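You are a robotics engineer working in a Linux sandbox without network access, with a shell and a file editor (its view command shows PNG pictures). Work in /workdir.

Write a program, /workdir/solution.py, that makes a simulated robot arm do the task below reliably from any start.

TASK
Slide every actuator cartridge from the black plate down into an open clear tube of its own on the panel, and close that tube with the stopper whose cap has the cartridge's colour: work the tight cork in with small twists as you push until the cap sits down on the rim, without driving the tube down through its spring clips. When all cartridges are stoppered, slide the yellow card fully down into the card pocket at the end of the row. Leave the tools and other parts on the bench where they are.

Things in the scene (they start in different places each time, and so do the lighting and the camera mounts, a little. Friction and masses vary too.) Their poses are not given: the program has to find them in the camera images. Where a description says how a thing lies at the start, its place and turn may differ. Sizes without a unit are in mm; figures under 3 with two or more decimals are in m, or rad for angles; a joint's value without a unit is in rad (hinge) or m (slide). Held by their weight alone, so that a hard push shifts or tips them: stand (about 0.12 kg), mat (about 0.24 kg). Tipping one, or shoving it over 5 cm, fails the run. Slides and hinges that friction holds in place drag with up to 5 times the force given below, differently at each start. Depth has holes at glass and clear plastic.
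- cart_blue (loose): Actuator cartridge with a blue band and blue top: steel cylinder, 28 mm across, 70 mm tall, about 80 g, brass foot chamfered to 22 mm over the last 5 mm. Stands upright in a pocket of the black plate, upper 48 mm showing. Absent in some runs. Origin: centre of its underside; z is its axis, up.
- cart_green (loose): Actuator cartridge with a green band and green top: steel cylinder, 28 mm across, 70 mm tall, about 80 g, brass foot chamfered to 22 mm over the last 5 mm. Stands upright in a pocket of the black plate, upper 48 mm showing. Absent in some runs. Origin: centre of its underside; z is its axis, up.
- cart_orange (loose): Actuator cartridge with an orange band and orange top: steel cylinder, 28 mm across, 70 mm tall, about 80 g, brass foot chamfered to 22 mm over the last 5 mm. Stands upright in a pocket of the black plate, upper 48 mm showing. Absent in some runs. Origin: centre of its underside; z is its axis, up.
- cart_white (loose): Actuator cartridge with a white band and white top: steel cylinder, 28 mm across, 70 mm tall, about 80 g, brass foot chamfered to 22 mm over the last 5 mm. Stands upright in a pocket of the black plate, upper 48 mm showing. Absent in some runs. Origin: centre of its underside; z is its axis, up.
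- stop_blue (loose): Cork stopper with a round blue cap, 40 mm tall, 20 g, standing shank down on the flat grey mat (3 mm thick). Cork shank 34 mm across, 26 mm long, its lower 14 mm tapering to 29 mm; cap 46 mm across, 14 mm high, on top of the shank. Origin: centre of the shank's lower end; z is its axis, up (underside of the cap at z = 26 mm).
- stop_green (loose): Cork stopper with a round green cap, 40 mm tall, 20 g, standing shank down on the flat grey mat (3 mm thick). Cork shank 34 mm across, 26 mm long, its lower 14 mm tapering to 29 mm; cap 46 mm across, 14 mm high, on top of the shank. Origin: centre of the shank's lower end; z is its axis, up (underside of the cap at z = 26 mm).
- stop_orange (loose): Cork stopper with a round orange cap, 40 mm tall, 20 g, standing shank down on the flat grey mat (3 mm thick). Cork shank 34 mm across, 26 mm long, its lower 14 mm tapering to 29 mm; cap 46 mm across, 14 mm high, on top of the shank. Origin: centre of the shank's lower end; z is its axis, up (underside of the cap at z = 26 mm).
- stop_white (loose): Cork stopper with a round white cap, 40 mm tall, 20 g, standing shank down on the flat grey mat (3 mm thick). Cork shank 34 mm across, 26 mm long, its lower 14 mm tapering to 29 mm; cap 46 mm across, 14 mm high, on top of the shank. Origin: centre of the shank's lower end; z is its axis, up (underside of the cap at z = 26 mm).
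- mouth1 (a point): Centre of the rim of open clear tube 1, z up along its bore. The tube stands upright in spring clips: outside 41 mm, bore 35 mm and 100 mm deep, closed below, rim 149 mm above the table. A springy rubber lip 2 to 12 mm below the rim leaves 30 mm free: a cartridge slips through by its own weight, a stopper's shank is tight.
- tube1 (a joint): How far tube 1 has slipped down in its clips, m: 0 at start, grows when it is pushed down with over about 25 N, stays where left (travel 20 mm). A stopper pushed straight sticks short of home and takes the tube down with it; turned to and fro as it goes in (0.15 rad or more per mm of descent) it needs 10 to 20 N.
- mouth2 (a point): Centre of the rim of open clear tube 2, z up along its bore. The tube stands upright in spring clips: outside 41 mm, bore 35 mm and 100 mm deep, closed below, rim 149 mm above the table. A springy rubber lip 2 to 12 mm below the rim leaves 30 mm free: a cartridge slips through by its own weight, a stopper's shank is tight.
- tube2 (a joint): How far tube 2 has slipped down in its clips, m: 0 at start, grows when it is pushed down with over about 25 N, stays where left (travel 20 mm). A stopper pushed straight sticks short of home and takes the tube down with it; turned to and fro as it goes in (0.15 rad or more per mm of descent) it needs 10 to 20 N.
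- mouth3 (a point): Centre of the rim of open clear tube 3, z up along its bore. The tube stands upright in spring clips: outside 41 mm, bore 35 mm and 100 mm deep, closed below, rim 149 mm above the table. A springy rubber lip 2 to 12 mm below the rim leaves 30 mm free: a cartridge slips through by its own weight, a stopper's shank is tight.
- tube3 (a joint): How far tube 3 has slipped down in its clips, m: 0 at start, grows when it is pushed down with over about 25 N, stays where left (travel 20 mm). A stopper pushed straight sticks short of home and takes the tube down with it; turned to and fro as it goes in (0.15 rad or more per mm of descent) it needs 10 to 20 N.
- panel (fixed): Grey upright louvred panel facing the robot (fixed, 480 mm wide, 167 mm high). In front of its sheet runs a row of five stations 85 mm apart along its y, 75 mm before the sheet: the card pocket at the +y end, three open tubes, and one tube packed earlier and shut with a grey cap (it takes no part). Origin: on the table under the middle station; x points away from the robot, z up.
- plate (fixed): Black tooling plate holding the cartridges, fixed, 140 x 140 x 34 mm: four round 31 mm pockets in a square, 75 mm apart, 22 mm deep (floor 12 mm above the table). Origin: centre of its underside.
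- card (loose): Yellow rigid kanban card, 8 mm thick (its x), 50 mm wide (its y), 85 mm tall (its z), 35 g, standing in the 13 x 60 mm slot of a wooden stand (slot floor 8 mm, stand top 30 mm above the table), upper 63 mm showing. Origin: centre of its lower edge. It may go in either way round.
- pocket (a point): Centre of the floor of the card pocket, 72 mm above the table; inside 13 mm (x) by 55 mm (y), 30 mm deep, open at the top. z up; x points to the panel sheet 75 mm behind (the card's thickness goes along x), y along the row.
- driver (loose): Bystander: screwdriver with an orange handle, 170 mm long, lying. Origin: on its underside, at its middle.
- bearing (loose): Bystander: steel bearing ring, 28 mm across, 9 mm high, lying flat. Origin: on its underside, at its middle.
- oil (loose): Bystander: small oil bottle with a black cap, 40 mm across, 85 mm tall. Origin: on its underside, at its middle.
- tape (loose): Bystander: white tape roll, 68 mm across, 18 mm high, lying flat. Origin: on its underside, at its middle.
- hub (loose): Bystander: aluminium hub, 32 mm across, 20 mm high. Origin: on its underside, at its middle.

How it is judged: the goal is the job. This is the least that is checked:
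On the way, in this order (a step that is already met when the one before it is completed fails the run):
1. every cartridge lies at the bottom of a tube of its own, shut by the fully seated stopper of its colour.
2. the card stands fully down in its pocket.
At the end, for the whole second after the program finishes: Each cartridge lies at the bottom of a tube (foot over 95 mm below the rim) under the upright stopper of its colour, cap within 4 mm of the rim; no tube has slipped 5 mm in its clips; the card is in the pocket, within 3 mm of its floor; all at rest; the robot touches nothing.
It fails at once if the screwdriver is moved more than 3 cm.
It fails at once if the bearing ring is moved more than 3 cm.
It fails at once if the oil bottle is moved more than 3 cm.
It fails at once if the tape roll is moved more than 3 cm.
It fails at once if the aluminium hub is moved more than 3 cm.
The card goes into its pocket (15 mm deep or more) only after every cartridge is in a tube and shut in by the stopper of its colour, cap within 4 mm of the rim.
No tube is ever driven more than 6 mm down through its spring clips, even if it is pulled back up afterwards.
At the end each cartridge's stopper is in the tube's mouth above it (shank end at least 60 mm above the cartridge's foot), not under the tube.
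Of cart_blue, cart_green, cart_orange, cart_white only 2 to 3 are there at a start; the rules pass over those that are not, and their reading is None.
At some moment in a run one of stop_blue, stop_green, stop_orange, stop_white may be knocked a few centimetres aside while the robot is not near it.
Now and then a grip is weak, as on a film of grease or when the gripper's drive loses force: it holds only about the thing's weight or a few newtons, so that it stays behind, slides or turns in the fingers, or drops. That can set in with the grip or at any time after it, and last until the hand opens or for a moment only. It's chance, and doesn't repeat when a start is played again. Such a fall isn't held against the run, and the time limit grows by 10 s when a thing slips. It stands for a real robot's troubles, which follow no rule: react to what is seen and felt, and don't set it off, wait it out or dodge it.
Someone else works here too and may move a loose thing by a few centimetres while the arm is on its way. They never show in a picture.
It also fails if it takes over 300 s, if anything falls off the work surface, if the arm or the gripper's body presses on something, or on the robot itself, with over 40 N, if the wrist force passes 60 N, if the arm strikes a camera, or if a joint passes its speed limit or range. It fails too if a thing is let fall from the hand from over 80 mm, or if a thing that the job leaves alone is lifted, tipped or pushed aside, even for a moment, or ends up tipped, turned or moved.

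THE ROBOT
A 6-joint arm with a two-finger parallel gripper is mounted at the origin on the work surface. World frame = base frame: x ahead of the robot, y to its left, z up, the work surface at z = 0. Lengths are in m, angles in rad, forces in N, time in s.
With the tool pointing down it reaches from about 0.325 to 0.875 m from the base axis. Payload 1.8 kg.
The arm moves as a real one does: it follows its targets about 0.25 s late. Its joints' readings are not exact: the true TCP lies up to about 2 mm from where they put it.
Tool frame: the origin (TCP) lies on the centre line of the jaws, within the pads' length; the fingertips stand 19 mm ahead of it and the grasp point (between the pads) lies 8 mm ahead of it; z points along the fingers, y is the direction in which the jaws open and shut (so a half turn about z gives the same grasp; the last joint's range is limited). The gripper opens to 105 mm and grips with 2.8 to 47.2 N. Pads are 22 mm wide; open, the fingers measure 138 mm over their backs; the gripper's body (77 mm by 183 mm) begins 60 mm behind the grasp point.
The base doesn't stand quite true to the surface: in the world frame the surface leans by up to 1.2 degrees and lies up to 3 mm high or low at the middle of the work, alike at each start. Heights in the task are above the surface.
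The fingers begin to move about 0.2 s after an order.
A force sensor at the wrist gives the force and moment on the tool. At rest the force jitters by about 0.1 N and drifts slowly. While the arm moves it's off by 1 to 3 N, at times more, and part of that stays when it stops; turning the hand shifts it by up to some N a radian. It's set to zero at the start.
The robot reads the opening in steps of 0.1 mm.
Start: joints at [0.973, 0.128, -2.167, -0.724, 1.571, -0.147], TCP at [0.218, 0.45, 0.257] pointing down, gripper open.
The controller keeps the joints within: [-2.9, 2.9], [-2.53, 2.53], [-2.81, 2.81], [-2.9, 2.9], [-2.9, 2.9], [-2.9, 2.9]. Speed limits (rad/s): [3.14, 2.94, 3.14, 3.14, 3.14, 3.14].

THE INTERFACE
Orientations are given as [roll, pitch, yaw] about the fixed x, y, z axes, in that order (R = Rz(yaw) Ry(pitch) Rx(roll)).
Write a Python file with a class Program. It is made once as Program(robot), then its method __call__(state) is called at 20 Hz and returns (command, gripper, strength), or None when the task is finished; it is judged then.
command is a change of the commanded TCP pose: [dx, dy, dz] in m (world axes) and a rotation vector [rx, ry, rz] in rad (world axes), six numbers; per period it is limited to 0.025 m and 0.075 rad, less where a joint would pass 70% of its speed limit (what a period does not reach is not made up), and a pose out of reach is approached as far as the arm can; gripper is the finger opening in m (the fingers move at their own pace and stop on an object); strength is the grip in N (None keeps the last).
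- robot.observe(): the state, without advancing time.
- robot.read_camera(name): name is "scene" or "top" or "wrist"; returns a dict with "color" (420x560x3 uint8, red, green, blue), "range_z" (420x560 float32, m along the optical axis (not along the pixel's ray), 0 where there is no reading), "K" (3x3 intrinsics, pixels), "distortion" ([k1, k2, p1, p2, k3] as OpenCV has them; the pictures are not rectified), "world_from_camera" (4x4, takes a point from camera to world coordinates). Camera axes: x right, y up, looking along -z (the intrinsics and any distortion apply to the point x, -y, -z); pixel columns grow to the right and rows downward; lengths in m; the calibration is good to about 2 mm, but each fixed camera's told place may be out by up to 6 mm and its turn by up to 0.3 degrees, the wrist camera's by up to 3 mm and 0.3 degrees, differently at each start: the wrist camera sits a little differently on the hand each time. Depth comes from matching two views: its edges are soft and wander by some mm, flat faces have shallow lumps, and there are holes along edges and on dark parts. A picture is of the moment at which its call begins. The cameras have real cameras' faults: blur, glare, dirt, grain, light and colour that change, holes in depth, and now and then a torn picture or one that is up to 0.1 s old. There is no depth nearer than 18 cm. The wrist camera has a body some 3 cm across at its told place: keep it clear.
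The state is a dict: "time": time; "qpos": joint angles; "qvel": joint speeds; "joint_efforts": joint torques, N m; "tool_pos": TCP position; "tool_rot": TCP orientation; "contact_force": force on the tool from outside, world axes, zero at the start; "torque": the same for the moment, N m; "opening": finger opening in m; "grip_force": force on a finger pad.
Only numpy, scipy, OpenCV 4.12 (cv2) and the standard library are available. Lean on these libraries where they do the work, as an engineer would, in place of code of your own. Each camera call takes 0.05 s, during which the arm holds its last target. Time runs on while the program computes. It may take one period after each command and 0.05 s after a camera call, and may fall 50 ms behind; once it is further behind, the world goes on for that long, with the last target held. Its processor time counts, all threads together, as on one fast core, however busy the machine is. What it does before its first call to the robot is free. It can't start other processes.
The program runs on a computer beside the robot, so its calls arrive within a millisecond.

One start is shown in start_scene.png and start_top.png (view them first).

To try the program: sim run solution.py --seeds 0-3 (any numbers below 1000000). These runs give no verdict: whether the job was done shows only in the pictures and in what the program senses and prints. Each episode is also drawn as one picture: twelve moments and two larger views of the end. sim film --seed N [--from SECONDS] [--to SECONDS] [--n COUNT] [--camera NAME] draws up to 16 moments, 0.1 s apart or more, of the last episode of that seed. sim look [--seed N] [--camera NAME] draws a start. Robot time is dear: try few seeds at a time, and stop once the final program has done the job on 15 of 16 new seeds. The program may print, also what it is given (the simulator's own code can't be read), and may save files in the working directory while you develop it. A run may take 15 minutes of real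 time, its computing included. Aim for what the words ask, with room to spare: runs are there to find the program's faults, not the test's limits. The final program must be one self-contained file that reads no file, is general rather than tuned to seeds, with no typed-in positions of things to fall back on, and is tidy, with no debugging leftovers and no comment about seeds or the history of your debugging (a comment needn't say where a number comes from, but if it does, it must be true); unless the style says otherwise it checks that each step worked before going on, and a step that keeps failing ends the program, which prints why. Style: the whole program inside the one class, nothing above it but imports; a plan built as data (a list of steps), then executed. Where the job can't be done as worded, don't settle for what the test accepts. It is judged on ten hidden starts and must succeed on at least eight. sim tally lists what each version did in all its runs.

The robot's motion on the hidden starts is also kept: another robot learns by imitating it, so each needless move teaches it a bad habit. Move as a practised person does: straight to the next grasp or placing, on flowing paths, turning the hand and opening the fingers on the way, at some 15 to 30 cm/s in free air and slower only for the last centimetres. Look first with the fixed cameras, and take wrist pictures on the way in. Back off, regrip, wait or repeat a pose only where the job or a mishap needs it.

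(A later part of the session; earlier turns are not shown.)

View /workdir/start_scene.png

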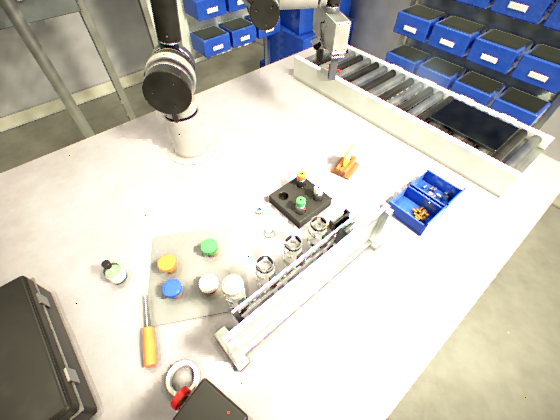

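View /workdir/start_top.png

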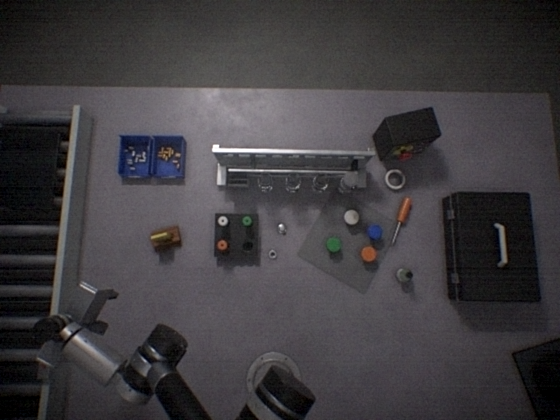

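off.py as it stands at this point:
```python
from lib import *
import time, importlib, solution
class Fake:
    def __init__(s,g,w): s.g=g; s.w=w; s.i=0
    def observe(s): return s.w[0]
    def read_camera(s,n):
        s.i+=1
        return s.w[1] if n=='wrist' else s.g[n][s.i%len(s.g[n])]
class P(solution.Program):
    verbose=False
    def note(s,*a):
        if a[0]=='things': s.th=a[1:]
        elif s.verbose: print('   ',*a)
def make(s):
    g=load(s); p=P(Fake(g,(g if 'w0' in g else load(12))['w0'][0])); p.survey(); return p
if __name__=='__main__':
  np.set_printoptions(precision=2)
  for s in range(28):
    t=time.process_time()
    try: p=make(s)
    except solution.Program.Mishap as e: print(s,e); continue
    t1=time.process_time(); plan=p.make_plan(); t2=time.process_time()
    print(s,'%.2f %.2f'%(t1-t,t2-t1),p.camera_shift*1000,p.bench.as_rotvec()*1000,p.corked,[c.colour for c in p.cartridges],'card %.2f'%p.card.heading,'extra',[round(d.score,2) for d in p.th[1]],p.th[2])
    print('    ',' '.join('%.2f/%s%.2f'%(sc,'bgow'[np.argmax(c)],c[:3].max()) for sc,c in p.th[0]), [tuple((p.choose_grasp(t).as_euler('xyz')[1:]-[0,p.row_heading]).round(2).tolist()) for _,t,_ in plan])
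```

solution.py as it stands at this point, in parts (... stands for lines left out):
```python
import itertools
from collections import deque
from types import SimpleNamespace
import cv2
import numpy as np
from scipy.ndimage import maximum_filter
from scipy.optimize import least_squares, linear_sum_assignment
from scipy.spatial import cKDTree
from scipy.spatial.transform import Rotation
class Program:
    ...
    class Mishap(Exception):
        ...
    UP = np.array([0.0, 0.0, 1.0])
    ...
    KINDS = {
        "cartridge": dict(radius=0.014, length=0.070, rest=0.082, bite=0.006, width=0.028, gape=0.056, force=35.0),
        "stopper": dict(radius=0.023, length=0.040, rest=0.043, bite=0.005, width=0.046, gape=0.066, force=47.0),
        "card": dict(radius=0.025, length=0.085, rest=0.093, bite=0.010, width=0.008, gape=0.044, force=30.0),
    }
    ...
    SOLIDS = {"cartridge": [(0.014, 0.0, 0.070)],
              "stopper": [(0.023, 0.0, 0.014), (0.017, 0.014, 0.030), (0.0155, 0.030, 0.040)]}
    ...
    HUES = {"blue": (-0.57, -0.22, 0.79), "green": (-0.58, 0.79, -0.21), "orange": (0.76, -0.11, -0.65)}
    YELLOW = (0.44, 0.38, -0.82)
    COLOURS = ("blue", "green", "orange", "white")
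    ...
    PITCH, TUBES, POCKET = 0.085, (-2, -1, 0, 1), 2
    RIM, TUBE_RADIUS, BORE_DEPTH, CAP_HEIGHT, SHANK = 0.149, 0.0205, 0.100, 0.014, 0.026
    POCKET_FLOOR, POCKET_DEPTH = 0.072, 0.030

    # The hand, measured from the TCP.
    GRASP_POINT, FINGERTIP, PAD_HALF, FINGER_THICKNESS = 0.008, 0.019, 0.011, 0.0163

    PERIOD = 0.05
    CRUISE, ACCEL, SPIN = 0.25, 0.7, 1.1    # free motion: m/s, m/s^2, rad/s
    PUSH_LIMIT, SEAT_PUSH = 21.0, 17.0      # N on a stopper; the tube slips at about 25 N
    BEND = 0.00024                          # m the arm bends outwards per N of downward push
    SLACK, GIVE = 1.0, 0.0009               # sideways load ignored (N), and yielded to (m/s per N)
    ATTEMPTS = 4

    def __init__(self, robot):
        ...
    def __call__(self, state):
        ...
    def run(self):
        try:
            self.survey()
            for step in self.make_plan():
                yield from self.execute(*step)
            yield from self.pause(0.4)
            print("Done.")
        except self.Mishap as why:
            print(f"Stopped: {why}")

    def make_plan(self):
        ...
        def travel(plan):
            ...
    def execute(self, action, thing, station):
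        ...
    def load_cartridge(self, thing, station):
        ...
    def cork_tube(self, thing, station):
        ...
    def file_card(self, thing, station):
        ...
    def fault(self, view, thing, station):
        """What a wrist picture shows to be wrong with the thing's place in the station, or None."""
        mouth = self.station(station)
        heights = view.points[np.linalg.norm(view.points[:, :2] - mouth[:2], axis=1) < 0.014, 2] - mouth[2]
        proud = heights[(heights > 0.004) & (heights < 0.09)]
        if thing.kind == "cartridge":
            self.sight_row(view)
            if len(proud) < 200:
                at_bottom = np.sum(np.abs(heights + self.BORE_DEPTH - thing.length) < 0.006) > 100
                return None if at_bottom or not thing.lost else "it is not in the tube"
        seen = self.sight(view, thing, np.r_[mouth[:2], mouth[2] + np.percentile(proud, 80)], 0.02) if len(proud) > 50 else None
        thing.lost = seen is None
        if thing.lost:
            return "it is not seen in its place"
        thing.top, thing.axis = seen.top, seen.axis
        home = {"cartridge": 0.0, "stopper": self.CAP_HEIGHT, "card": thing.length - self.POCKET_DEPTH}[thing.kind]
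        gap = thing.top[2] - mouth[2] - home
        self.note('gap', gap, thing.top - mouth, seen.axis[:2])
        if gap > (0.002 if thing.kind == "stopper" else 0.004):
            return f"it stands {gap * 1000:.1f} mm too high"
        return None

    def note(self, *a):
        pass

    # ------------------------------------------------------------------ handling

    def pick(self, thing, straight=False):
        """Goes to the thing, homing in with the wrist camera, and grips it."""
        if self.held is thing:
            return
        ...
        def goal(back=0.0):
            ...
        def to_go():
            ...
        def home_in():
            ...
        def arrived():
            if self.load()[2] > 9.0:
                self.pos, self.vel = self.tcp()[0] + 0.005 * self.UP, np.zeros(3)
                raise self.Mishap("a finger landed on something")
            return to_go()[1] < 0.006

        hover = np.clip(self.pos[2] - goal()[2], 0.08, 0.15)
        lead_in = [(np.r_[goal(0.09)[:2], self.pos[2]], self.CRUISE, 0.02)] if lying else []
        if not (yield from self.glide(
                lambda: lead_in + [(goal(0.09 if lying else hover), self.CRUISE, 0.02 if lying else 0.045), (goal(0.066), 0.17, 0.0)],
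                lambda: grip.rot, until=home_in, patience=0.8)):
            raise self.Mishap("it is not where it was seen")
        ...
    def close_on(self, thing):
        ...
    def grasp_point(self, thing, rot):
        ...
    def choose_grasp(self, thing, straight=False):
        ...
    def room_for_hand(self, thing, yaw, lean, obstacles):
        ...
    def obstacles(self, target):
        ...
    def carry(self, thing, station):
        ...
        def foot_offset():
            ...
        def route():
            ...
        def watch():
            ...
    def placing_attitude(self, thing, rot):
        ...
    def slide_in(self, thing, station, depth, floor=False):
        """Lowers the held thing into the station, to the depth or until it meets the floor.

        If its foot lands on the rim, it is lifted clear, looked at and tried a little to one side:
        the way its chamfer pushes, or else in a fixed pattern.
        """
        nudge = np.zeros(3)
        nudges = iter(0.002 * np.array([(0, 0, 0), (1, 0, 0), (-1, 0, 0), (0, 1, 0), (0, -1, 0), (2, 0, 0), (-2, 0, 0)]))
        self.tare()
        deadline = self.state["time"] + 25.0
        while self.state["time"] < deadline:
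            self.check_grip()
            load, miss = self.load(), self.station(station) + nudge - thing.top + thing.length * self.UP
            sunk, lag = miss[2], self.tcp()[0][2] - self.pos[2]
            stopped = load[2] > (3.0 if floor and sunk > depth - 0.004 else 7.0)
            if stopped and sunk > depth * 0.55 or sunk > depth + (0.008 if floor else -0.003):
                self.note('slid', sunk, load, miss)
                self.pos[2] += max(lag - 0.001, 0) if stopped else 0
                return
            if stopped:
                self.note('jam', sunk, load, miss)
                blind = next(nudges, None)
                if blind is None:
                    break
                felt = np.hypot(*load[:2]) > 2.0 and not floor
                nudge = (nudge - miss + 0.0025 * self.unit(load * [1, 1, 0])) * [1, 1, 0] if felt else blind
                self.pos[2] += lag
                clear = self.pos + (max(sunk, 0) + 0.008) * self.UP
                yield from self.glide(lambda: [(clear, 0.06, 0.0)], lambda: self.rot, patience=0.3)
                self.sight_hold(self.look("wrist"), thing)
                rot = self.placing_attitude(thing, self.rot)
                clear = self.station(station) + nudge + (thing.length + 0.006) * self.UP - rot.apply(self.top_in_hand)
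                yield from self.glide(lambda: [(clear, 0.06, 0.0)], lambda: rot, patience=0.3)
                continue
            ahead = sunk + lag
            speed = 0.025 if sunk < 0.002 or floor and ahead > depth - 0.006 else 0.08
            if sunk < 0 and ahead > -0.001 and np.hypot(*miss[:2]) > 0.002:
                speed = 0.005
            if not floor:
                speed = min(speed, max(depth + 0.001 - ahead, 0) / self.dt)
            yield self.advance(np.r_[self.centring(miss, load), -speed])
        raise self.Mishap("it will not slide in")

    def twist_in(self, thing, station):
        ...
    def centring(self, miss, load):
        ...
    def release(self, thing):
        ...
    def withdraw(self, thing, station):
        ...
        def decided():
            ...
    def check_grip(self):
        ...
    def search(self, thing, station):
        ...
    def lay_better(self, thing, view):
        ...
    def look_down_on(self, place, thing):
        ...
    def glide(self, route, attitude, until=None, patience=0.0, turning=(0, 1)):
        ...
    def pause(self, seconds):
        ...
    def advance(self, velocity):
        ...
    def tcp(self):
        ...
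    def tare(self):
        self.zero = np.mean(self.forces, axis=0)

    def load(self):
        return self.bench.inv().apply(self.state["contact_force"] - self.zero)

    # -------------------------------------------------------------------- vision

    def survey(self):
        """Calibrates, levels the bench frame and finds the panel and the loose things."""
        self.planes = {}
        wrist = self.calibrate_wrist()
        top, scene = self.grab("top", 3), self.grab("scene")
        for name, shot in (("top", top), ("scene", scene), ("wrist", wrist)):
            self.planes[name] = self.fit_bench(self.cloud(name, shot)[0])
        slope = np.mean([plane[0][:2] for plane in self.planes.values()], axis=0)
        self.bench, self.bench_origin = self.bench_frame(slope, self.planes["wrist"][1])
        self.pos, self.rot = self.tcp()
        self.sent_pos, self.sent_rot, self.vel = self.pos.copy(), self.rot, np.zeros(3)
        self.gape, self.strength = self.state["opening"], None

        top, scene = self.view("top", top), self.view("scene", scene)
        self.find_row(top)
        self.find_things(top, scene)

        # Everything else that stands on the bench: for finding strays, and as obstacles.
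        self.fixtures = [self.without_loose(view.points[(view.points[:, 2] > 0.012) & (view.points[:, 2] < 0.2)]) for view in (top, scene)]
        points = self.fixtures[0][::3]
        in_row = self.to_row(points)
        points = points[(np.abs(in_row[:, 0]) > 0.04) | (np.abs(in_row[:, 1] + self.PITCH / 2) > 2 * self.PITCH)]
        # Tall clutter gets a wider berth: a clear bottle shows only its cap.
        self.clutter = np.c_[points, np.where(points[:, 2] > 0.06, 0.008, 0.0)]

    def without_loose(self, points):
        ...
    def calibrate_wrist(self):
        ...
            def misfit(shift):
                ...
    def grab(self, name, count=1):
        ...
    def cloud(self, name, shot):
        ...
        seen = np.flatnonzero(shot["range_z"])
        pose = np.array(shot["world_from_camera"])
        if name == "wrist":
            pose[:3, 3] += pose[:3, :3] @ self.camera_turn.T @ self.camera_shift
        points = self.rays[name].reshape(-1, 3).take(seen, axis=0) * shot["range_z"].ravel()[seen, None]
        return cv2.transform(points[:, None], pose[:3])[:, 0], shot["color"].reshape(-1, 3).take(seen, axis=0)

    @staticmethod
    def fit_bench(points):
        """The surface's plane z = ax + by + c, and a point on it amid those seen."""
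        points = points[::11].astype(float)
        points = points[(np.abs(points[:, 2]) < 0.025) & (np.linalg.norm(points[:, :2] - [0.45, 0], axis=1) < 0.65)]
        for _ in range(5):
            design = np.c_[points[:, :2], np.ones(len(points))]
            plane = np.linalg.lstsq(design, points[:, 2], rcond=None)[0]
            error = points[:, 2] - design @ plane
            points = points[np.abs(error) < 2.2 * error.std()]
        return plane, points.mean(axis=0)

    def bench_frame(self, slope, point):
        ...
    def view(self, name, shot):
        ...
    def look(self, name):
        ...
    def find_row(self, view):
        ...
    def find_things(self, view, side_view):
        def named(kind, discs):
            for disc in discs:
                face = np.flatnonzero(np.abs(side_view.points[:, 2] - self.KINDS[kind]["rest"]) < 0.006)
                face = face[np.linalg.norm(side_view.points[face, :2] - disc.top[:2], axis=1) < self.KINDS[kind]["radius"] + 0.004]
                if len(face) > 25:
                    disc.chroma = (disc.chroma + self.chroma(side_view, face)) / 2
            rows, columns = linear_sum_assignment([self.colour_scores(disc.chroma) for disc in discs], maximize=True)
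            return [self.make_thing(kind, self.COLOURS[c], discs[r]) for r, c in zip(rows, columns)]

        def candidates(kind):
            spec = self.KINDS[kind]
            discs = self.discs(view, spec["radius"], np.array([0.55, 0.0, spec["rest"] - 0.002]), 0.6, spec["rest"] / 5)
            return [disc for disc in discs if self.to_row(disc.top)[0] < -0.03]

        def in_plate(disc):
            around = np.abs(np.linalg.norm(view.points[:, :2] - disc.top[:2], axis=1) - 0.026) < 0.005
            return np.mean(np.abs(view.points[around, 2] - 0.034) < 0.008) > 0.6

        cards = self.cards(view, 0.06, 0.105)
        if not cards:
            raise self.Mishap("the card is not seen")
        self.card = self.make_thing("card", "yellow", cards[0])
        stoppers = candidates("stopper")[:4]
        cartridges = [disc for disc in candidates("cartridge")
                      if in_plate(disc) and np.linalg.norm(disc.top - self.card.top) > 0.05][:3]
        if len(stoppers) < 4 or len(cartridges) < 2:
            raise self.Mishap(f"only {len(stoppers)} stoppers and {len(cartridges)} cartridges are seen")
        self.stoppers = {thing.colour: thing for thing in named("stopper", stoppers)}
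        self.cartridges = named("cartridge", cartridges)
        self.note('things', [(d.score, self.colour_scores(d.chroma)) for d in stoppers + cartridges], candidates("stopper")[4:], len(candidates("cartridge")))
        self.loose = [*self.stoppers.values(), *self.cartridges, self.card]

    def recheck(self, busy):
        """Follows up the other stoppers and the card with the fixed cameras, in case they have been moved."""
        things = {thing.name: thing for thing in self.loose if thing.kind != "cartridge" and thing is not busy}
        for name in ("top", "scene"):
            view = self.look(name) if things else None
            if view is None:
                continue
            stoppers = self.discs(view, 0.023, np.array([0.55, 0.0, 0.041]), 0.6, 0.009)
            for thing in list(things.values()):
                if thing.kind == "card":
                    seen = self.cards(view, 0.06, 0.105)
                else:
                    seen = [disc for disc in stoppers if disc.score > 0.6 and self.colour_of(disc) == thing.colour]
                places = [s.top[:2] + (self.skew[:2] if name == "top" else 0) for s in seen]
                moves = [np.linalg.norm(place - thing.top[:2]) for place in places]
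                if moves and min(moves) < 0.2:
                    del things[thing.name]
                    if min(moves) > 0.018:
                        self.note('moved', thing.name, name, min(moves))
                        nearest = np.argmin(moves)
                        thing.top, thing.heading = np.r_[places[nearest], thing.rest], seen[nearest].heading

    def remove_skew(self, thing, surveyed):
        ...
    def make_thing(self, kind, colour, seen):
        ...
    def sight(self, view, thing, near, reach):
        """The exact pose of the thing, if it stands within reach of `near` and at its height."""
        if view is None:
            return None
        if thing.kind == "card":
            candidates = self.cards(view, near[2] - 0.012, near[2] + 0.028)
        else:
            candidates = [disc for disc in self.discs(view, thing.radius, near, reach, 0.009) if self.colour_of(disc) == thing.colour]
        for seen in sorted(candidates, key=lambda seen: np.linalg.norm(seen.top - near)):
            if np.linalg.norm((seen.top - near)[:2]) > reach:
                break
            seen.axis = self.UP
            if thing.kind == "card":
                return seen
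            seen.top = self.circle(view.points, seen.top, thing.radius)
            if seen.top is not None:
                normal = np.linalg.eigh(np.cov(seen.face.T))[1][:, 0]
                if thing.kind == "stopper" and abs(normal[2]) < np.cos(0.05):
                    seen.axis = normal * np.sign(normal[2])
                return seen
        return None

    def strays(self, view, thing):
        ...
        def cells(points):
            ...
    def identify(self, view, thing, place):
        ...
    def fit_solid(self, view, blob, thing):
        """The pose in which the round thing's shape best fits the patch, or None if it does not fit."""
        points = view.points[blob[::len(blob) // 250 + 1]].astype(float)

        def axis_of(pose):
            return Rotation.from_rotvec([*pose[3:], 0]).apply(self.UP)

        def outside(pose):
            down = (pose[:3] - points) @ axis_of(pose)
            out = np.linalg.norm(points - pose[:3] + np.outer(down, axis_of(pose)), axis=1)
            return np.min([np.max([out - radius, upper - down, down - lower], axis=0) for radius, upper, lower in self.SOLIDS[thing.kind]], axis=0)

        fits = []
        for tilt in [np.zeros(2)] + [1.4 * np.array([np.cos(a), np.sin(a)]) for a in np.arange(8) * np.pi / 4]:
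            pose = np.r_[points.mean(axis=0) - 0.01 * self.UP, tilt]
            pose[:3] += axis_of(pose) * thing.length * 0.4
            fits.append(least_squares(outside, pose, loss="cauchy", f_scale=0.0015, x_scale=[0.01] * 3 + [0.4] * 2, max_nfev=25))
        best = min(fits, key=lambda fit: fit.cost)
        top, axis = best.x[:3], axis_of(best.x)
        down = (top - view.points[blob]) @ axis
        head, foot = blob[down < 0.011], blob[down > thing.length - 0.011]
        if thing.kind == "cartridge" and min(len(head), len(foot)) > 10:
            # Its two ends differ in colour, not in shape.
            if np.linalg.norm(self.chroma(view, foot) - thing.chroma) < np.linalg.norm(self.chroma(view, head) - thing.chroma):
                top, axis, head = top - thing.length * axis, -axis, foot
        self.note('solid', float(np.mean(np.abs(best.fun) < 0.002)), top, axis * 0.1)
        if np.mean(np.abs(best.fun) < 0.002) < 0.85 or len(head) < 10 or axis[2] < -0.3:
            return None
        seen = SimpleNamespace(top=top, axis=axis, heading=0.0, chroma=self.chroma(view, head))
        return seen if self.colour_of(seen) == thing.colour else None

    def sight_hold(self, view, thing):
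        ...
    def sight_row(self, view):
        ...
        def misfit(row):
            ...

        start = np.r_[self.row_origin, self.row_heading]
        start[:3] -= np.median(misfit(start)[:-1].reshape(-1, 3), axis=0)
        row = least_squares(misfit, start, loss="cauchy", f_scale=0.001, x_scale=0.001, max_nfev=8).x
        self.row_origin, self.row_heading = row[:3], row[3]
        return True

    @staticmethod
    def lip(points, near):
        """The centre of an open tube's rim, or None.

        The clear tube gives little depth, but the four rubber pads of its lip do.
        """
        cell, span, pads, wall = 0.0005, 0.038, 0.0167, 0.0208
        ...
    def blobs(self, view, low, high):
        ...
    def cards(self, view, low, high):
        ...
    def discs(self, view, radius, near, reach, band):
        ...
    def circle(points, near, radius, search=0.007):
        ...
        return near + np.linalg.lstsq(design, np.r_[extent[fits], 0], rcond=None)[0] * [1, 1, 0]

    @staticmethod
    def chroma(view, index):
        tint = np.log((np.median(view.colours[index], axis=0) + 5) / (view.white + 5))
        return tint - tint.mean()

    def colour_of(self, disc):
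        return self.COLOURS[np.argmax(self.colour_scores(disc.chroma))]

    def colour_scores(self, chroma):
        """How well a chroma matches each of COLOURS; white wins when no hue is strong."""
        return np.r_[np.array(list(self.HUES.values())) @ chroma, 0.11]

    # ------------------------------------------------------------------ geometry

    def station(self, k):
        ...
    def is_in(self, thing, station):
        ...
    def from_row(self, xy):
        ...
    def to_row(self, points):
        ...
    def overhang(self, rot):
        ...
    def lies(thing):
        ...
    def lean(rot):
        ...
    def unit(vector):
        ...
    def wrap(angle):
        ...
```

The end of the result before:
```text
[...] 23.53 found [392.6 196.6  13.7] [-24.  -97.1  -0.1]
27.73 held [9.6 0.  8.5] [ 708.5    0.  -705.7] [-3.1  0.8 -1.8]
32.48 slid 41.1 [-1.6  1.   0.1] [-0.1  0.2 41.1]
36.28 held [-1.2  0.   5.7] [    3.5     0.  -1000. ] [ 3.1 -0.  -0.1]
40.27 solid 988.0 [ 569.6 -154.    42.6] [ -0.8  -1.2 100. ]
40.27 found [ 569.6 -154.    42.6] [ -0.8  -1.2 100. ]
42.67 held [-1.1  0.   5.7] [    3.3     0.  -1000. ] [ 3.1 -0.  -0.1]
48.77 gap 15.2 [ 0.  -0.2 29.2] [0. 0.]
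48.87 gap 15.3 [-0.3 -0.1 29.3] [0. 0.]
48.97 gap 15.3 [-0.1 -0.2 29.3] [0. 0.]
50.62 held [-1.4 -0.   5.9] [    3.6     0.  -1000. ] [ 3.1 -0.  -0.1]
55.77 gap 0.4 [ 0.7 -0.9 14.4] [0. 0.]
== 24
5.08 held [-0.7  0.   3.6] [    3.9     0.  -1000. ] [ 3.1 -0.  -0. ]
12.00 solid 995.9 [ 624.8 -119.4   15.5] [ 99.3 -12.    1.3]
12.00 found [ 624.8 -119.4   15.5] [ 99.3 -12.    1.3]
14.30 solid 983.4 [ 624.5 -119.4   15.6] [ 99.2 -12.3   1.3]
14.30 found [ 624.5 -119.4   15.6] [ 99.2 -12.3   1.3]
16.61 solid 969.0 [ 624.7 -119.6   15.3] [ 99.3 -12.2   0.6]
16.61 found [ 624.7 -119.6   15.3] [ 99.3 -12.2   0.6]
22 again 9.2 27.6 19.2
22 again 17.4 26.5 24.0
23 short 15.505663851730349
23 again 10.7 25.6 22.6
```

```bash
cd /workdir; python3 - <<'E'
exec(open('/workdir/ed.py').read())
rep('''                felt = np.hypot(*load[:2]) > 2.0 and not floor
                nudge = (nudge - miss + 0.0025 * self.unit(load * [1, 1, 0])) * [1, 1, 0] if felt else blind
''','''                # Part of the sideways load comes from the arm bending outwards, not from the rim.
                felt = (load + 0.3 * load[2] * self.unit(self.station(station) * [1, 1, 0])) * [1, 1, 0]
                if np.linalg.norm(felt) > 1.8 and not floor:
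                    nudge = best = (nudge - miss) * [1, 1, 0] + 0.002 * self.unit(felt)
                else:
                    nudge = best + blind
''')
rep("        nudge = np.zeros(3)\n","        nudge = best = np.zeros(3)\n")
rep('''    PERIOD = 0.05
''','''    # The part of the bench that the fixed cameras search: its centre and half its side.
    WORK_CENTRE, WORK_REACH = (0.45, 0.0), 0.6

    PERIOD = 0.05
''')
rep("(np.linalg.norm(points[:, :2] - [0.45, 0], axis=1) < 0.65)]","(np.linalg.norm(points[:, :2] - self.WORK_CENTRE, axis=1) < self.WORK_REACH + 0.05)]")
rep("    @staticmethod\n    def fit_bench(points):","    def fit_bench(self, points):")
rep("self.discs(view, 0.023, np.array([0.55, 0.0, 0.041]), 0.6, 0.009)",'self.standing(view, "stopper")')
between("        def candidates(kind):","        def in_plate",'''        def candidates(kind):
            discs = self.standing(view, kind)
            for extra in self.standing(side_view, kind):
                if extra.score > 0.7 and all(np.linalg.norm(extra.top - disc.top) > 0.03 for disc in discs):
                    discs.append(extra)
            return sorted(discs, key=lambda disc: -disc.score)

''')
rep('''    def recheck(''','''    def standing(self, view, kind):
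        """Round tops before the row that have the size and height of this kind of thing."""
        radius, rest = self.KINDS[kind]["radius"], self.KINDS[kind]["rest"]
        discs = self.discs(view, radius, np.r_[self.WORK_CENTRE, rest - 0.002], self.WORK_REACH, rest / 5)
        return [disc for disc in discs if self.to_row(disc.top)[0] < -0.03]

    def recheck(''')
between("        if len(stoppers) < 4","        self.loose = [*self",'''        if not stoppers or len(cartridges) < 2:
            raise self.Mishap(f"only {len(stoppers)} stoppers and {len(cartridges)} cartridges are seen")
        self.stoppers = {thing.colour: thing for thing in named("stopper", stoppers)}
        self.cartridges = named("cartridge", cartridges)
        for cartridge in self.cartridges:
            if cartridge.colour not in self.stoppers:
                raise self.Mishap(f"the {cartridge.colour} stopper is not seen")
''')
rep("if self.colour_of(disc) == thing.colour]\n        for seen","if self.may_be(disc, thing)]\n        for seen")
rep("disc.score > 0.6 and self.colour_of(disc) == thing.colour","disc.score > 0.6 and self.may_be(disc, thing)")
rep("self.colour_of(seen) == thing.colour","self.may_be(seen, thing)")
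between("    def colour_of(","    def colour_scores",'''    def may_be(self, seen, thing):
        """Whether the colour seen is, or is very nearly, best matched by the thing's."""
        scores = self.colour_scores(seen.chroma)
        return scores[self.COLOURS.index(thing.colour)] > scores.max() - 0.04

''')
rep('''        try:
            self.survey()
''','''        try:
            self.survey_until_clear()
''')
rep('''    def survey(self):''','''    def survey_until_clear(self):
        for attempt in range(1, self.ATTEMPTS + 1):
            try:
                return self.survey()
            except self.Mishap as why:
                print(f"Survey, try {attempt}: {why}")
        raise self.Mishap(f"the survey failed {self.ATTEMPTS} times")

    def survey(self):''')
save()
open('/workdir/d/with_notes.py','w').write(s)
import re
s=s.replace("    def note(self, *a):\n        pass\n\n","")
s='\n'.join(l for l in s.split('\n') if 'self.note(' not in l)
save()
E
python3 - <<'E'
from off import *
for s in range(28):
    p=make(s); pl=p.make_plan(); print(s,len(p.stoppers),[c.colour[0] for c in p.cartridges],all(p.choose_grasp(t) is not None for _,t,_ in pl),end=' | ')
E
echo; awk 'length>125{print FILENAME":"FNR": "length}' solution.py; wc -l solution.py; sed -n '470,$p' solution.py
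```

```text
0 4 ['g', 'o', 'b'] True | 1 4 ['b', 'w', 'o'] True | 2 4 ['w', 'b', 'g'] True | 3 4 ['g', 'b', 'w'] True | 4 4 ['g', 'o', 'w'] True | 5 4 ['b', 'w', 'g'] True | 6 4 ['b', 'g'] True | 7 4 ['g', 'o'] True | 8 4 ['b', 'o', 'g'] True | 9 4 ['w', 'g', 'b'] True | 10 4 ['o', 'w', 'g'] True | 11 4 ['g', 'w'] True | 12 4 ['w', 'b'] True | 13 4 ['g', 'b', 'w'] True | 14 4 ['g', 'w'] True | 15 4 ['b', 'w', 'g'] True | 16 4 ['g', 'w', 'b'] True | 17 4 ['o', 'w'] True | 18 4 ['g', 'b', 'w'] True | 19 4 ['o', 'w'] True | 20 4 ['g', 'w'] True | 21 4 ['w', 'o'] True | 22 4 ['g', 'w', 'o'] True | 23 4 ['g', 'b', 'w'] True | 24 4 ['w', 'b'] True | 25 4 ['g', 'w'] True | 26 4 ['w', 'g', 'b'] True | 27 4 ['w', 'o'] True | 
solution.py:159: 128
solution.py:217: 134
solution.py:223: 135
solution.py:253: 136
solution.py:336: 129
solution.py:339: 131
solution.py:547: 129
solution.py:550: 140
solution.py:561: 126
solution.py:584: 144
solution.py:635: 130
solution.py:671: 139
solution.py:697: 129
solution.py:718: 128
solution.py:736: 127
solution.py:752: 141
solution.py:777: 154
solution.py:821: 131
solution.py:926: 129
solution.py:934: 137
solution.py:965: 147
solution.py:971: 129
solution.py:978: 127
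solution.py:997: 129
solution.py:1049: 127
solution.py:1059: 136
solution.py:1084: 136
solution.py:1113: 137
1188 solution.py
            if view:
                faults.append(self.fault(view, thing, station))
            return faults[-1] is None or len(faults) > 3 and not thing.lost

        yield from self.glide(lambda: [(goal, 0.16, 0.0)], lambda: self.rot, until=decided, patience=0.6)
        if faults[-1]:
            raise self.Mishap(faults[-1])

    def check_grip(self):
        """Keeps the held thing's pose up to date, and notices when it has left the fingers."""
        thing = self.held
        if self.state["opening"] < thing.width - 0.004:
            self.held = None
            moved = thing.top - self.picked_at
            thing.lost = self.lies(thing) or np.hypot(*moved[:2]) > 0.01 or abs(moved[2]) > 0.04
            if not thing.lost:
                thing.top = self.picked_at
            raise self.Mishap("it slipped out of the fingers" if thing.lost else "it stayed behind")
        pos, rot = self.tcp()
        thing.top = pos + rot.apply(self.top_in_hand)

    def search(self, thing, station):
        """Finds a lost thing again. Returns True if it turns out to be home in its station."""
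        self.gape = thing.gape
        last = thing.top[:2].copy()
        view = yield from self.look_down_on(last, thing)
        if self.fault(view, thing, station) is None:
            return True
        self.recheck(thing)
        places = []
        for seen in filter(None, [view, self.look("scene"), self.look("top")]):
            centres = [seen.points[blob, :2].mean(axis=0) for blob in self.strays(seen, thing)]
            for centre in sorted(centres, key=lambda centre: np.linalg.norm(centre - last)):
                if all(np.linalg.norm(centre - place) > 0.04 for place in places):
                    places.append(centre)
        places = [place for place in places if np.linalg.norm(place - last) < 0.4]
        if not self.row_marks:
            self.sight_row((yield from self.look_down_on(self.station(station)[:2], thing)))
        for place in places[:4]:
            view = yield from self.look_down_on(place, thing)
            if not self.identify(view, thing, place):
                continue
            if self.lies(thing) and self.choose_grasp(thing) is None:
                place = yield from self.lay_better(thing, view)
                if not self.identify((yield from self.look_down_on(place, thing)), thing, place):
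                    break
            thing.lost = False
            return False
        thing.lost = True
        raise self.Mishap("it is not found in a pose the hand can grip")

    def lay_better(self, thing, view):
        """Moves a lying thing to a clear spot, turned so that the hand can lean over it. Returns the spot."""
        rot = self.choose_grasp(thing, straight=True)
        if rot is None:
            raise self.Mishap("the hand cannot get at it")
        _, pitch, yaw = rot.as_euler("xyz")
        middle = thing.top - thing.axis * thing.length / 2
        grid = np.mgrid[-0.2:0.2:0.03, -0.2:0.2:0.03].reshape(2, -1).T + middle[:2]
        bench = view.points[np.abs(view.points[:, 2] - view.level) < 0.005][::20]
        free = cKDTree(self.obstacles(thing)[:, :2]).query(grid)[0] > 0.055
        spots = grid[free & (cKDTree(bench[:, :2]).query(grid)[0] < 0.01) & (np.linalg.norm(grid, axis=1) > 0.38)]
        moved = SimpleNamespace(**vars(thing))
        for spot, turn in sorted(itertools.product(spots, np.arange(-4, 5) * 0.6),
                                 key=lambda option: np.linalg.norm(option[0] - middle[:2]) + 0.02 * abs(option[1]))[:200]:
            moved.axis = Rotation.from_rotvec(self.UP * turn).apply(thing.axis)
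            moved.top = np.r_[spot + moved.axis[:2] * thing.length / 2, view.level + thing.radius]
            bearing, obstacles = np.arctan2(moved.axis[1], moved.axis[0]), self.obstacles(moved)
            if (self.room_for_hand(moved, bearing, -np.arccos(moved.axis[2]) / 2, obstacles) > 0.012
                    and self.room_for_hand(moved, yaw + turn, -pitch, obstacles) > 0.012):
                break
        else:
            raise self.Mishap("there is no clear spot to turn it round in")

        yield from self.pick(thing, straight=True)
        rot = Rotation.from_rotvec(self.UP * turn) * self.rot
        goal = moved.top - rot.apply(self.top_in_hand)
        route = [(np.r_[self.pos[:2], 0.15], 0.2, 0.02), (np.r_[goal[:2], 0.15], 0.2, 0.02), (goal + 0.012 * self.UP, 0.15, 0.0)]
        yield from self.glide(lambda: route, lambda: rot, until=self.check_grip, patience=0.3, turning=(1, 2))
        self.tare()
        yield from self.glide(lambda: [(goal - 0.006 * self.UP, 0.015, 0.0)], lambda: rot, until=lambda: self.load()[2] > 2.5, patience=0.3)
        self.pos[2] = self.tcp()[0][2]
        yield from self.release(thing)
        thing.lost = True
        return spot

    def look_down_on(self, place, thing):
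        """Brings the upright hand high over the place and returns a wrist picture taken at rest."""
        yaw = self.rot.as_euler("xyz")[2] if thing.kind == "card" else self.row_heading
        rot = Rotation.from_euler("xyz", [np.pi, 0, yaw])
        height = max(self.pos[2], 0.25)
        route = [(np.r_[self.pos[:2], height], 0.2, 0.02), (np.r_[place, height] - rot.apply([0.04, 0, 0]), self.CRUISE, 0.0)]
        yield from self.glide(lambda: route, lambda: rot, patience=0.6, turning=(1, 2))
        for _ in range(5):
            view = self.look("wrist")
            if view:
                return view
            yield self.advance(np.zeros(3))
        raise self.Mishap("the wrist camera gives no usable picture")

    # -------------------------------------------------------------------- motion

    def glide(self, route, attitude, until=None, patience=0.0, turning=(0, 1)):
        """Follows route() = [(point, speed, corner radius), ...] while turning to attitude().

        The turn is spread over the legs in the range `turning`. Returns True
        as soon as until() holds, or False `patience` seconds after the route's end.
        """
        leg, waited = 0, 0.0
        while True:
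            if until and until():
                return True
            legs = route()
            leg = min(leg, len(legs) - 1)
            while leg < len(legs) - 1 and np.linalg.norm(legs[leg][0] - self.pos) < max(legs[leg][2], 0.6 * self.dt * np.linalg.norm(self.vel)):
                leg += 1
            steps = np.diff([self.pos] + [point for point, _, _ in legs[leg:]], axis=0)
            lengths = np.linalg.norm(steps, axis=1)
            speed = min(legs[leg][1], np.sqrt(1.6 * self.ACCEL * lengths.sum()), lengths.sum() / (1.5 * self.dt))
            if len(steps) > 1:
                radius = legs[leg][2]
                bend = np.linalg.norm(self.unit(steps[1]) - self.unit(steps[0]))
                corner = min(legs[leg + 1][1], np.sqrt(2 * self.ACCEL * radius / max(bend, 0.1)))
                speed = min(speed, np.sqrt(corner ** 2 + 1.6 * self.ACCEL * max(lengths[0] - radius, 0)))

            turn = (attitude() * self.rot.inv()).as_rotvec()
            angle = np.linalg.norm(turn)
            if leg >= turning[0] and angle > 1e-6:
                room = max(lengths[:max(turning[1] - leg, 0)].sum() - 0.03, 0.01)
                spin = min(self.SPIN, max(angle * self.CRUISE / room, 0.05), angle / self.dt)
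                speed = min(speed, room * self.SPIN / angle)
                self.rot = Rotation.from_rotvec(turn * min(spin * self.dt, 0.07) / angle) * self.rot

            if lengths.sum() < 0.0005 and angle < 0.005:
                if waited >= patience:
                    self.vel = np.zeros(3)
                    return False
                waited += self.dt
            heading = steps[0]
            if leg > 0:
                # Steer for a point a little way ahead on the leg, to join it soon after the corner.
                line = self.unit(legs[leg][0] - legs[leg - 1][0])
                heading = heading - line * max(heading @ line - 0.18 * speed - 0.005, 0)
            change = self.unit(heading) * speed - self.vel
            yield self.advance(self.vel + change * min(1.0, self.ACCEL * self.dt / max(np.linalg.norm(change), 1e-9)))

    def pause(self, seconds):
        for _ in range(round(seconds / self.PERIOD)):
            yield self.advance(np.zeros(3))

    def advance(self, velocity):
        """Moves the target on by one period and returns the robot's command."""
        self.vel = velocity
        self.pos = self.pos + velocity * self.dt
        move = self.bench.apply(self.pos - self.sent_pos)
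        turn = self.bench.apply((self.rot * self.sent_rot.inv()).as_rotvec())
        move *= min(1.0, 0.0249 / max(np.linalg.norm(move), 1e-9))
        turn *= min(1.0, 0.0749 / max(np.linalg.norm(turn), 1e-9))
        self.sent_pos = self.sent_pos + self.bench.inv().apply(move)
        self.sent_rot = Rotation.from_rotvec(self.bench.inv().apply(turn)) * self.sent_rot
        return np.r_[move, turn], self.gape, self.strength

    def tcp(self):
        """The TCP's measured position and attitude."""
        level = self.bench.inv()
        return level.apply(self.state["tool_pos"] - self.bench_origin), level * Rotation.from_euler("xyz", self.state["tool_rot"])

    def tare(self):
        self.zero = np.mean(self.forces, axis=0)

    def load(self):
        return self.bench.inv().apply(self.state["contact_force"] - self.zero)

    # -------------------------------------------------------------------- vision

    def survey_until_clear(self):
        for attempt in range(1, self.ATTEMPTS + 1):
            try:
                return self.survey()
            except self.Mishap as why:
                print(f"Survey, try {attempt}: {why}")
        raise self.Mishap(f"the survey failed {self.ATTEMPTS} times")

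    def survey(self):
        """Calibrates, levels the bench frame and finds the panel and the loose things."""
        self.planes = {}
        wrist = self.calibrate_wrist()
        top, scene = self.grab("top", 3), self.grab("scene")
        for name, shot in (("top", top), ("scene", scene), ("wrist", wrist)):
            self.planes[name] = self.fit_bench(self.cloud(name, shot)[0])
        slope = np.mean([plane[0][:2] for plane in self.planes.values()], axis=0)
        self.bench, self.bench_origin = self.bench_frame(slope, self.planes["wrist"][1])
        self.pos, self.rot = self.tcp()
        self.sent_pos, self.sent_rot, self.vel = self.pos.copy(), self.rot, np.zeros(3)
        self.gape, self.strength = self.state["opening"], None

        top, scene = self.view("top", top), self.view("scene", scene)
        self.find_row(top)
        self.find_things(top, scene)

        # Everything else that stands on the bench: for finding strays, and as obstacles.
        self.fixtures = [self.without_loose(view.points[(view.points[:, 2] > 0.012) & (view.points[:, 2] < 0.2)]) for view in (top, scene)]
        points = self.fixtures[0][::3]
        in_row = self.to_row(points)
        points = points[(np.abs(in_row[:, 0]) > 0.04) | (np.abs(in_row[:, 1] + self.PITCH / 2) > 2 * self.PITCH)]
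        # Tall clutter gets a wider berth: a clear bottle shows only its cap.
        self.clutter = np.c_[points, np.where(points[:, 2] > 0.06, 0.008, 0.0)]

    def without_loose(self, points):
        """The points, less those on the loose things. The plate and the stand stay in."""
        for thing in self.loose:
            away = np.linalg.norm(points[:, :2] - thing.top[:2], axis=1) > thing.radius + 0.012
            points = points[away | (points[:, 2] < (0.0 if thing.kind == "stopper" else 0.038))]
        return points

    def calibrate_wrist(self):
        """Finds the wrist camera's true place on the hand from the outline of the open fingers.

        The fingers are too near for depth, so they show as a sharp gap in the depth picture.
        """
        for _ in range(4):
            shot = self.grab("wrist")
            tool = Rotation.from_euler("xyz", self.state["tool_rot"])
            pose = shot["world_from_camera"]
            self.camera_mount = tool.inv().apply(pose[:3, 3] - self.state["tool_pos"])
            self.camera_turn = tool.inv().as_matrix() @ pose[:3, :3]
            rays = self.rays["wrist"] @ self.camera_turn.T
            blind = cv2.morphologyEx(cv2.medianBlur((shot["range_z"] == 0).astype(np.uint8), 3), cv2.MORPH_OPEN, np.ones((3, 3)))
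            _, labels, stats, _ = cv2.connectedComponentsWithStats(blind)
            blind = (blind > 0) & (stats[labels, cv2.CC_STAT_AREA] > 5000)
            right = (rays[:, :-1] + rays[:, 1:])[blind[:, :-1] & ~blind[:, 1:]] / 2
            upper = (rays[:-1] + rays[1:])[blind[1:] & ~blind[:-1]] / 2

            # Edges as (outline rays, one end, other end): a pad's face, a finger's back and its tip.
            inner, outer = self.state["opening"] / 2 - 0.0009, self.state["opening"] / 2 + self.FINGER_THICKNESS
            edges = [(right, (-0.010, -inner, 0.008), (-0.010, -inner, -0.018)),
                     (right, (0.010, outer, 0.015), (0.010, outer, 0.0)),
                     (upper, (0.010, outer - 0.022, self.FINGERTIP), (0.010, outer - 0.005, self.FINGERTIP))]
            marks = []
            for outline, one, other in edges:
                one, other = np.array(one) - self.camera_mount, np.array(other) - self.camera_mount
                basis = np.c_[one, other, self.unit(np.cross(one, other))]
                a, b, off = np.linalg.solve(basis, outline.T)
                marks.append((outline[(a > 0) & (b > 0) & (np.abs(off) < 0.035)], one, other))
            if min(len(outline) for outline, _, _ in marks) < 12:
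                continue

            def misfit(shift):
< truncated lines 279-474 >
...             seen.axis = normal * np.sign(normal[2])
                return seen
        return None

    def strays(self, view, thing):
        """Patches of the picture that are neither fixtures nor other loose things."""
        def cells(points):
            return tuple(np.clip((points[:, :2] + 1) / 0.004, 0, 499).astype(int).T)

        skyline = np.zeros((500, 500), np.float32)
        for points in self.fixtures:
            np.maximum.at(skyline, cells(points + self.skew), points[:, 2])
        distance = np.linalg.norm(view.points[:, :2], axis=1)
        new = (view.points[:, 2] > maximum_filter(skyline, 5)[cells(view.points)] + 0.010) & (distance > 0.25) & (distance < 0.9)
        for other in self.loose:
            if other is not thing:
                new &= np.linalg.norm(view.points[:, :2] - other.top[:2], axis=1) > other.radius + 0.008
        for k in self.corked:
            new &= np.linalg.norm(view.points[:, :2] - self.station(k)[:2], axis=1) > 0.035
        index = np.flatnonzero(new)
        blobs = [index[blob] for blob in self.blobs(SimpleNamespace(points=view.points[index], cell=view.cell), 0.0, 0.22)]
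        return [blob for blob in blobs if len(blob) * view.cell ** 2 > 0.0005 and 0.018 < np.ptp(view.points[blob], axis=0).max() < 0.12]

    def identify(self, view, thing, place):
        """Takes the thing's pose from a stray patch at the place, if it is the thing."""
        for blob in self.strays(view, thing):
            points = view.points[blob]
            if np.linalg.norm(points[:, :2].mean(axis=0) - place) > 0.06:
                continue
            seen = self.sight(view, thing, np.r_[points[:, :2].mean(axis=0), np.percentile(points[:, 2], 95)], 0.05)
            if seen is None and thing.kind in self.SOLIDS:
                seen = self.fit_solid(view, blob, thing)
            if seen:
                thing.top, thing.axis, thing.heading = seen.top, seen.axis, seen.heading
                # Low things close by matter too, now that the fingers may go down to the bench.
                around = view.points[::7]
                down = np.clip((thing.top - around) @ thing.axis, 0, thing.length)
                away = np.linalg.norm(around - thing.top + np.outer(down, thing.axis), axis=1) > thing.radius + 0.006
                thing.surroundings = around[away & (around[:, 2] > view.level + 0.007) & (around[:, 2] < 0.045)]
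                return True
        return False

    def fit_solid(self, view, blob, thing):
        """The pose in which the round thing's shape best fits the patch, or None if it does not fit."""
        points = view.points[blob[::len(blob) // 250 + 1]].astype(float)

        def axis_of(pose):
            return Rotation.from_rotvec([*pose[3:], 0]).apply(self.UP)

        def outside(pose):
            down = (pose[:3] - points) @ axis_of(pose)
            out = np.linalg.norm(points - pose[:3] + np.outer(down, axis_of(pose)), axis=1)
            return np.min([np.max([out - radius, upper - down, down - lower], axis=0) for radius, upper, lower in self.SOLIDS[thing.kind]], axis=0)

        fits = []
        for tilt in [np.zeros(2)] + [1.4 * np.array([np.cos(a), np.sin(a)]) for a in np.arange(8) * np.pi / 4]:
            pose = np.r_[points.mean(axis=0) - 0.01 * self.UP, tilt]
            pose[:3] += axis_of(pose) * thing.length * 0.4
            fits.append(least_squares(outside, pose, loss="cauchy", f_scale=0.0015, x_scale=[0.01] * 3 + [0.4] * 2, max_nfev=25))
        best = min(fits, key=lambda fit: fit.cost)
        top, axis = best.x[:3], axis_of(best.x)
        down = (top - view.points[blob]) @ axis
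        head, foot = blob[down < 0.011], blob[down > thing.length - 0.011]
        if thing.kind == "cartridge" and min(len(head), len(foot)) > 10:
            # Its two ends differ in colour, not in shape.
            if np.linalg.norm(self.chroma(view, foot) - thing.chroma) < np.linalg.norm(self.chroma(view, head) - thing.chroma):
                top, axis, head = top - thing.length * axis, -axis, foot
        if np.mean(np.abs(best.fun) < 0.002) < 0.85 or len(head) < 10 or axis[2] < -0.3:
            return None
        seen = SimpleNamespace(top=top, axis=axis, heading=0.0, chroma=self.chroma(view, head))
        return seen if self.may_be(seen, thing) else None

    def sight_hold(self, view, thing):
        """Corrects the hold if the cartridge or card has swung between the pads.

        The lower part of its near side is just far enough from the camera to show in depth.
        """
        if view is None:
            return
        pos, rot = view.hand
        local = rot.inv().apply(view.points[view.points[:, 2] > pos[2] - 0.11] - pos)
        side = np.cross([0, 1, 0], -self.axis_in_hand)
        pivot = self.top_in_hand - thing.bite * self.axis_in_hand
        along, out = (local - pivot) @ -self.axis_in_hand, (local - pivot) @ side - thing.radius
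        face = (np.abs(local[:, 1]) < 0.003) & (np.abs(out) < 0.02) & (along > 0.02) & (along < thing.length - thing.bite - 0.01)
        if face.sum() > 80 and np.std(out[face] / along[face]) < 0.04:
            swing = np.median(out[face] / along[face])
            if abs(swing) > 0.03:
                self.axis_in_hand = self.unit(self.axis_in_hand - swing * side)
                self.top_in_hand = pivot + thing.bite * self.axis_in_hand

    def sight_row(self, view):
        """Refines the row's pose from the open tubes and the grey cap. Returns whether any was seen."""
        points = view.points[view.points[:, 2] > self.RIM - 0.016]
        marks = []
        for k in self.TUBES:
            if k == self.packed:
                guess = self.station(k) + self.CAP_HEIGHT * self.UP
                face = points[np.linalg.norm((points - guess) * [1, 1, 2.5], axis=1) < 0.02, 2]
                mouth = self.circle(points, np.r_[guess[:2], np.median(face)], 0.023, 0.012) if len(face) > 500 else None
                marks += [] if mouth is None else [(k, *mouth - self.CAP_HEIGHT * self.UP)]
            elif k not in self.corked:
                mouth = self.lip(points, self.station(k))
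                marks += [] if mouth is None else [(k, *mouth)]
        if not marks:
            return False
        self.row_marks.extend(marks)
        marks = np.array(self.row_marks)

        def misfit(row):
            along = np.outer(marks[:, 0] * self.PITCH, [-np.sin(row[3]), np.cos(row[3]), 0])
            return np.r_[(row[:3] + along - marks[:, 1:]).ravel(), (row[3] - self.sheet_heading) * 0.15]

        start = np.r_[self.row_origin, self.row_heading]
        start[:3] -= np.median(misfit(start)[:-1].reshape(-1, 3), axis=0)
        row = least_squares(misfit, start, loss="cauchy", f_scale=0.001, x_scale=0.001, max_nfev=8).x
        self.row_origin, self.row_heading = row[:3], row[3]
        return True

    @staticmethod
    def lip(points, near):
        """The centre of an open tube's rim, or None.

        The clear tube gives little depth, but the four rubber pads of its lip do.
        """
        cell, span, pads, wall = 0.0005, 0.038, 0.0167, 0.0208
        points = points - near
        points = points[(np.abs(points[:, :2]).max(axis=1) < span) & (np.abs(points[:, 2] + 0.003) < 0.008)]
        if len(points) < 120:
            return None
        points = points[np.abs(points[:, 2] - np.percentile(points[:, 2], 75) + 0.001) < 0.004]
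        grid = np.zeros([int(2 * span / cell) + 1] * 2, np.float32)
        grid[tuple(((points[:, :2] + span) / cell).astype(int).T)] = 1
        r = np.hypot(*np.mgrid[-50:51, -50:51]) * cell
        model = np.exp(-((r - pads) / 0.0014) ** 2) + 0.7 * np.exp(-((r - wall) / 0.0009) ** 2)
        model -= 0.5 * ((r < 0.0145) | (r > 0.0225) & (r < 0.025))
        score = cv2.matchTemplate(np.sqrt(cv2.GaussianBlur(grid, (0, 0), 1.2).clip(0)), model.astype(np.float32), cv2.TM_CCORR)
        centre = (np.array(np.unravel_index(score.argmax(), score.shape)) + 50.5) * cell - span
        x, y = (points[:, :2] - centre).T
        on_pad = np.abs(np.hypot(x, y) - pads) < 0.002
        if np.bincount((2 * (x > y) + (x > -y))[on_pad], minlength=4).min() < 10:
            return None
        return near + np.r_[centre, np.percentile(points[on_pad, 2], 70) + 0.002]

    def blobs(self, view, low, high):
        """Index arrays of the connected patches between two heights."""
        index = np.flatnonzero((view.points[:, 2] > low) & (view.points[:, 2] < high) & (np.abs(view.points[:, :2]).max(axis=1) < 0.95))
        if not len(index):
            return []
        cells = ((view.points[index, :2] - view.points[index, :2].min(axis=0)) / view.cell).astype(int)
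        grid = np.zeros(cells.max(axis=0) + 1, np.uint8)
        grid[tuple(cells.T)] = 1
        labels = cv2.connectedComponents(cv2.dilate(grid, np.ones((2, 2))))[1][tuple(cells.T)]
        return [index[labels == label] for label in np.flatnonzero(np.bincount(labels) >= 20)]

    def cards(self, view, low, high):
        """Thin yellow patches as long as the card's top edge, yellowest first."""
        found = []
        for blob in self.blobs(view, low, high):
            chroma = self.chroma(view, blob)
            yellow = chroma @ self.YELLOW
            points = view.points[blob]
            height = np.percentile(points[:, 2], 80)
            edge = points[points[:, 2] > height - 3 * view.cell, :2]
            if yellow < 0.08 or len(edge) < 10:
                continue
            axes = np.linalg.eigh(np.cov(edge.T))[1]
            ends = np.percentile(edge @ axes, [1, 99], axis=0)
            thickness, width = ends[1] - ends[0]
            if abs(width - 0.049) < 3 * view.cell and thickness < 0.008 + 4 * view.cell:
                heading = self.wrap(2 * np.arctan2(axes[1, 0], axes[0, 0])) / 2
                found.append(SimpleNamespace(top=np.r_[axes @ ends.mean(axis=0), height], heading=heading, score=yellow, chroma=chroma))
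        return sorted(found, key=lambda card: -card.score)

    def discs(self, view, radius, near, reach, band):
        """Free-standing flat round tops within `band` of the height of `near`, best match first."""
        span = reach + radius + 0.015
        index = np.flatnonzero(view.points[:, 2] > near[2] - band)
        index = index[np.abs(view.points[index, :2] - near[:2]).max(axis=1) < span]
        points = view.points[index]
        level = points[:, 2] < near[2] + band
        cells = ((points[:, :2] - near[:2] + span) / view.cell).astype(int)
        tops, filled = np.zeros((2, *[int(2 * span / view.cell) + 2] * 2), np.float32)
        tops[tuple(cells[level].T)] = 1
        filled[tuple(cells.T)] = 1
        half = int((radius + 0.012) / view.cell)
        distance = np.hypot(*np.mgrid[-half:half + 1, -half:half + 1]) * view.cell
        inside, ring = distance < radius, np.abs(distance - radius - 0.008) < 0.003
        score = cv2.filter2D(tops, -1, inside / inside.sum()) - 1.5 * cv2.filter2D(filled, -1, ring / ring.sum())
        found = []
        while len(found) < 12:
            _, best, _, (column, row) = cv2.minMaxLoc(score)
            if best < 0.4:
                break
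            cv2.circle(score, (column, row), half, 0, -1)
            centre = (np.array([row, column]) + 0.5) * view.cell - span + near[:2]
            away = np.linalg.norm(points[:, :2] - centre, axis=1)
            face = level & (away < radius * 0.85) & (away > radius * 0.35)
            if face.sum() > 8:
                top = np.r_[points[level & (away < radius + view.cell), :2].mean(axis=0), np.median(points[face, 2])]
                found.append(SimpleNamespace(top=top, heading=0.0, score=best, face=points[face], chroma=self.chroma(view, index[face])))
        return found

    @staticmethod
    def circle(points, near, radius, search=0.007):
        """The centre of the circle that bounds the points at the height of `near`, or None.

        It is fitted to the points' extent in many directions, so part of it may be hidden.
        """
        points = points[np.abs(points[:, 2] - near[2] + 0.001) < 0.004, :2] - near[:2]
        points = points[np.linalg.norm(points, axis=1) < radius + search]
        if len(points) < 60:
            return None
        angles = np.linspace(0, 2 * np.pi, 32, endpoint=False)
        ways = np.c_[np.cos(angles), np.sin(angles)]
        extent = np.partition(ways @ points.T, -4, axis=1)[:, -4] - radius
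        trials = np.mgrid[-search:search:0.0005, -search:search:0.0005].reshape(2, -1).T
        errors = extent - trials @ ways.T
        fits = np.abs(errors[np.argmax(np.exp(-(errors / 0.001) ** 2).sum(axis=1) - (errors > 0.0015).sum(axis=1))]) < 0.0012
        if fits.mean() < 0.6:
            return None
        design = np.vstack([np.c_[ways[fits], np.ones(fits.sum())], [0, 0, 1]])
        return near + np.linalg.lstsq(design, np.r_[extent[fits], 0], rcond=None)[0] * [1, 1, 0]

    @staticmethod
    def chroma(view, index):
        tint = np.log((np.median(view.colours[index], axis=0) + 5) / (view.white + 5))
        return tint - tint.mean()

    def may_be(self, seen, thing):
        """Whether the colour seen is, or is very nearly, best matched by the thing's."""
        scores = self.colour_scores(seen.chroma)
        return scores[self.COLOURS.index(thing.colour)] > scores.max() - 0.04

    def colour_scores(self, chroma):
        """How well a chroma matches each of COLOURS; white wins when no hue is strong."""
        return np.r_[np.array(list(self.HUES.values())) @ chroma, 0.11]

    # ------------------------------------------------------------------ geometry

    def station(self, k):
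        """The centre of a station's opening."""
        drop = self.RIM - self.POCKET_FLOOR - self.POCKET_DEPTH if k == self.POCKET else 0.0
        return self.from_row([0.0, k * self.PITCH]) - drop * self.UP

    def is_in(self, thing, station):
        """Whether the thing's foot is inside the station."""
        offset = self.station(station) - thing.top + thing.length * thing.axis
        return np.hypot(*offset[:2]) < 0.012 and offset[2] > 0

    def from_row(self, xy):
        return self.row_origin + Rotation.from_rotvec(self.UP * self.row_heading).apply([*xy, 0.0])

    def to_row(self, points):
        return Rotation.from_rotvec(-self.UP * self.row_heading).apply(points - self.row_origin)

    def overhang(self, rot):
        """How far the fingertips reach below the grasp point."""
        return (self.FINGERTIP - self.GRASP_POINT) * np.cos(self.lean(rot)) + self.PAD_HALF * np.sin(self.lean(rot))

    @staticmethod
    def lies(thing):
        return thing.axis[2] < np.cos(0.5)

    @staticmethod
    def lean(rot):
        """The tool's angle from pointing straight down."""
        return np.arccos(np.clip(-rot.as_matrix()[2, 2], -1, 1))

    @staticmethod
    def unit(vector):
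        return vector / max(np.linalg.norm(vector), 1e-9)

    @staticmethod
    def wrap(angle):
        return (angle + np.pi) % (2 * np.pi) - np.pi
```

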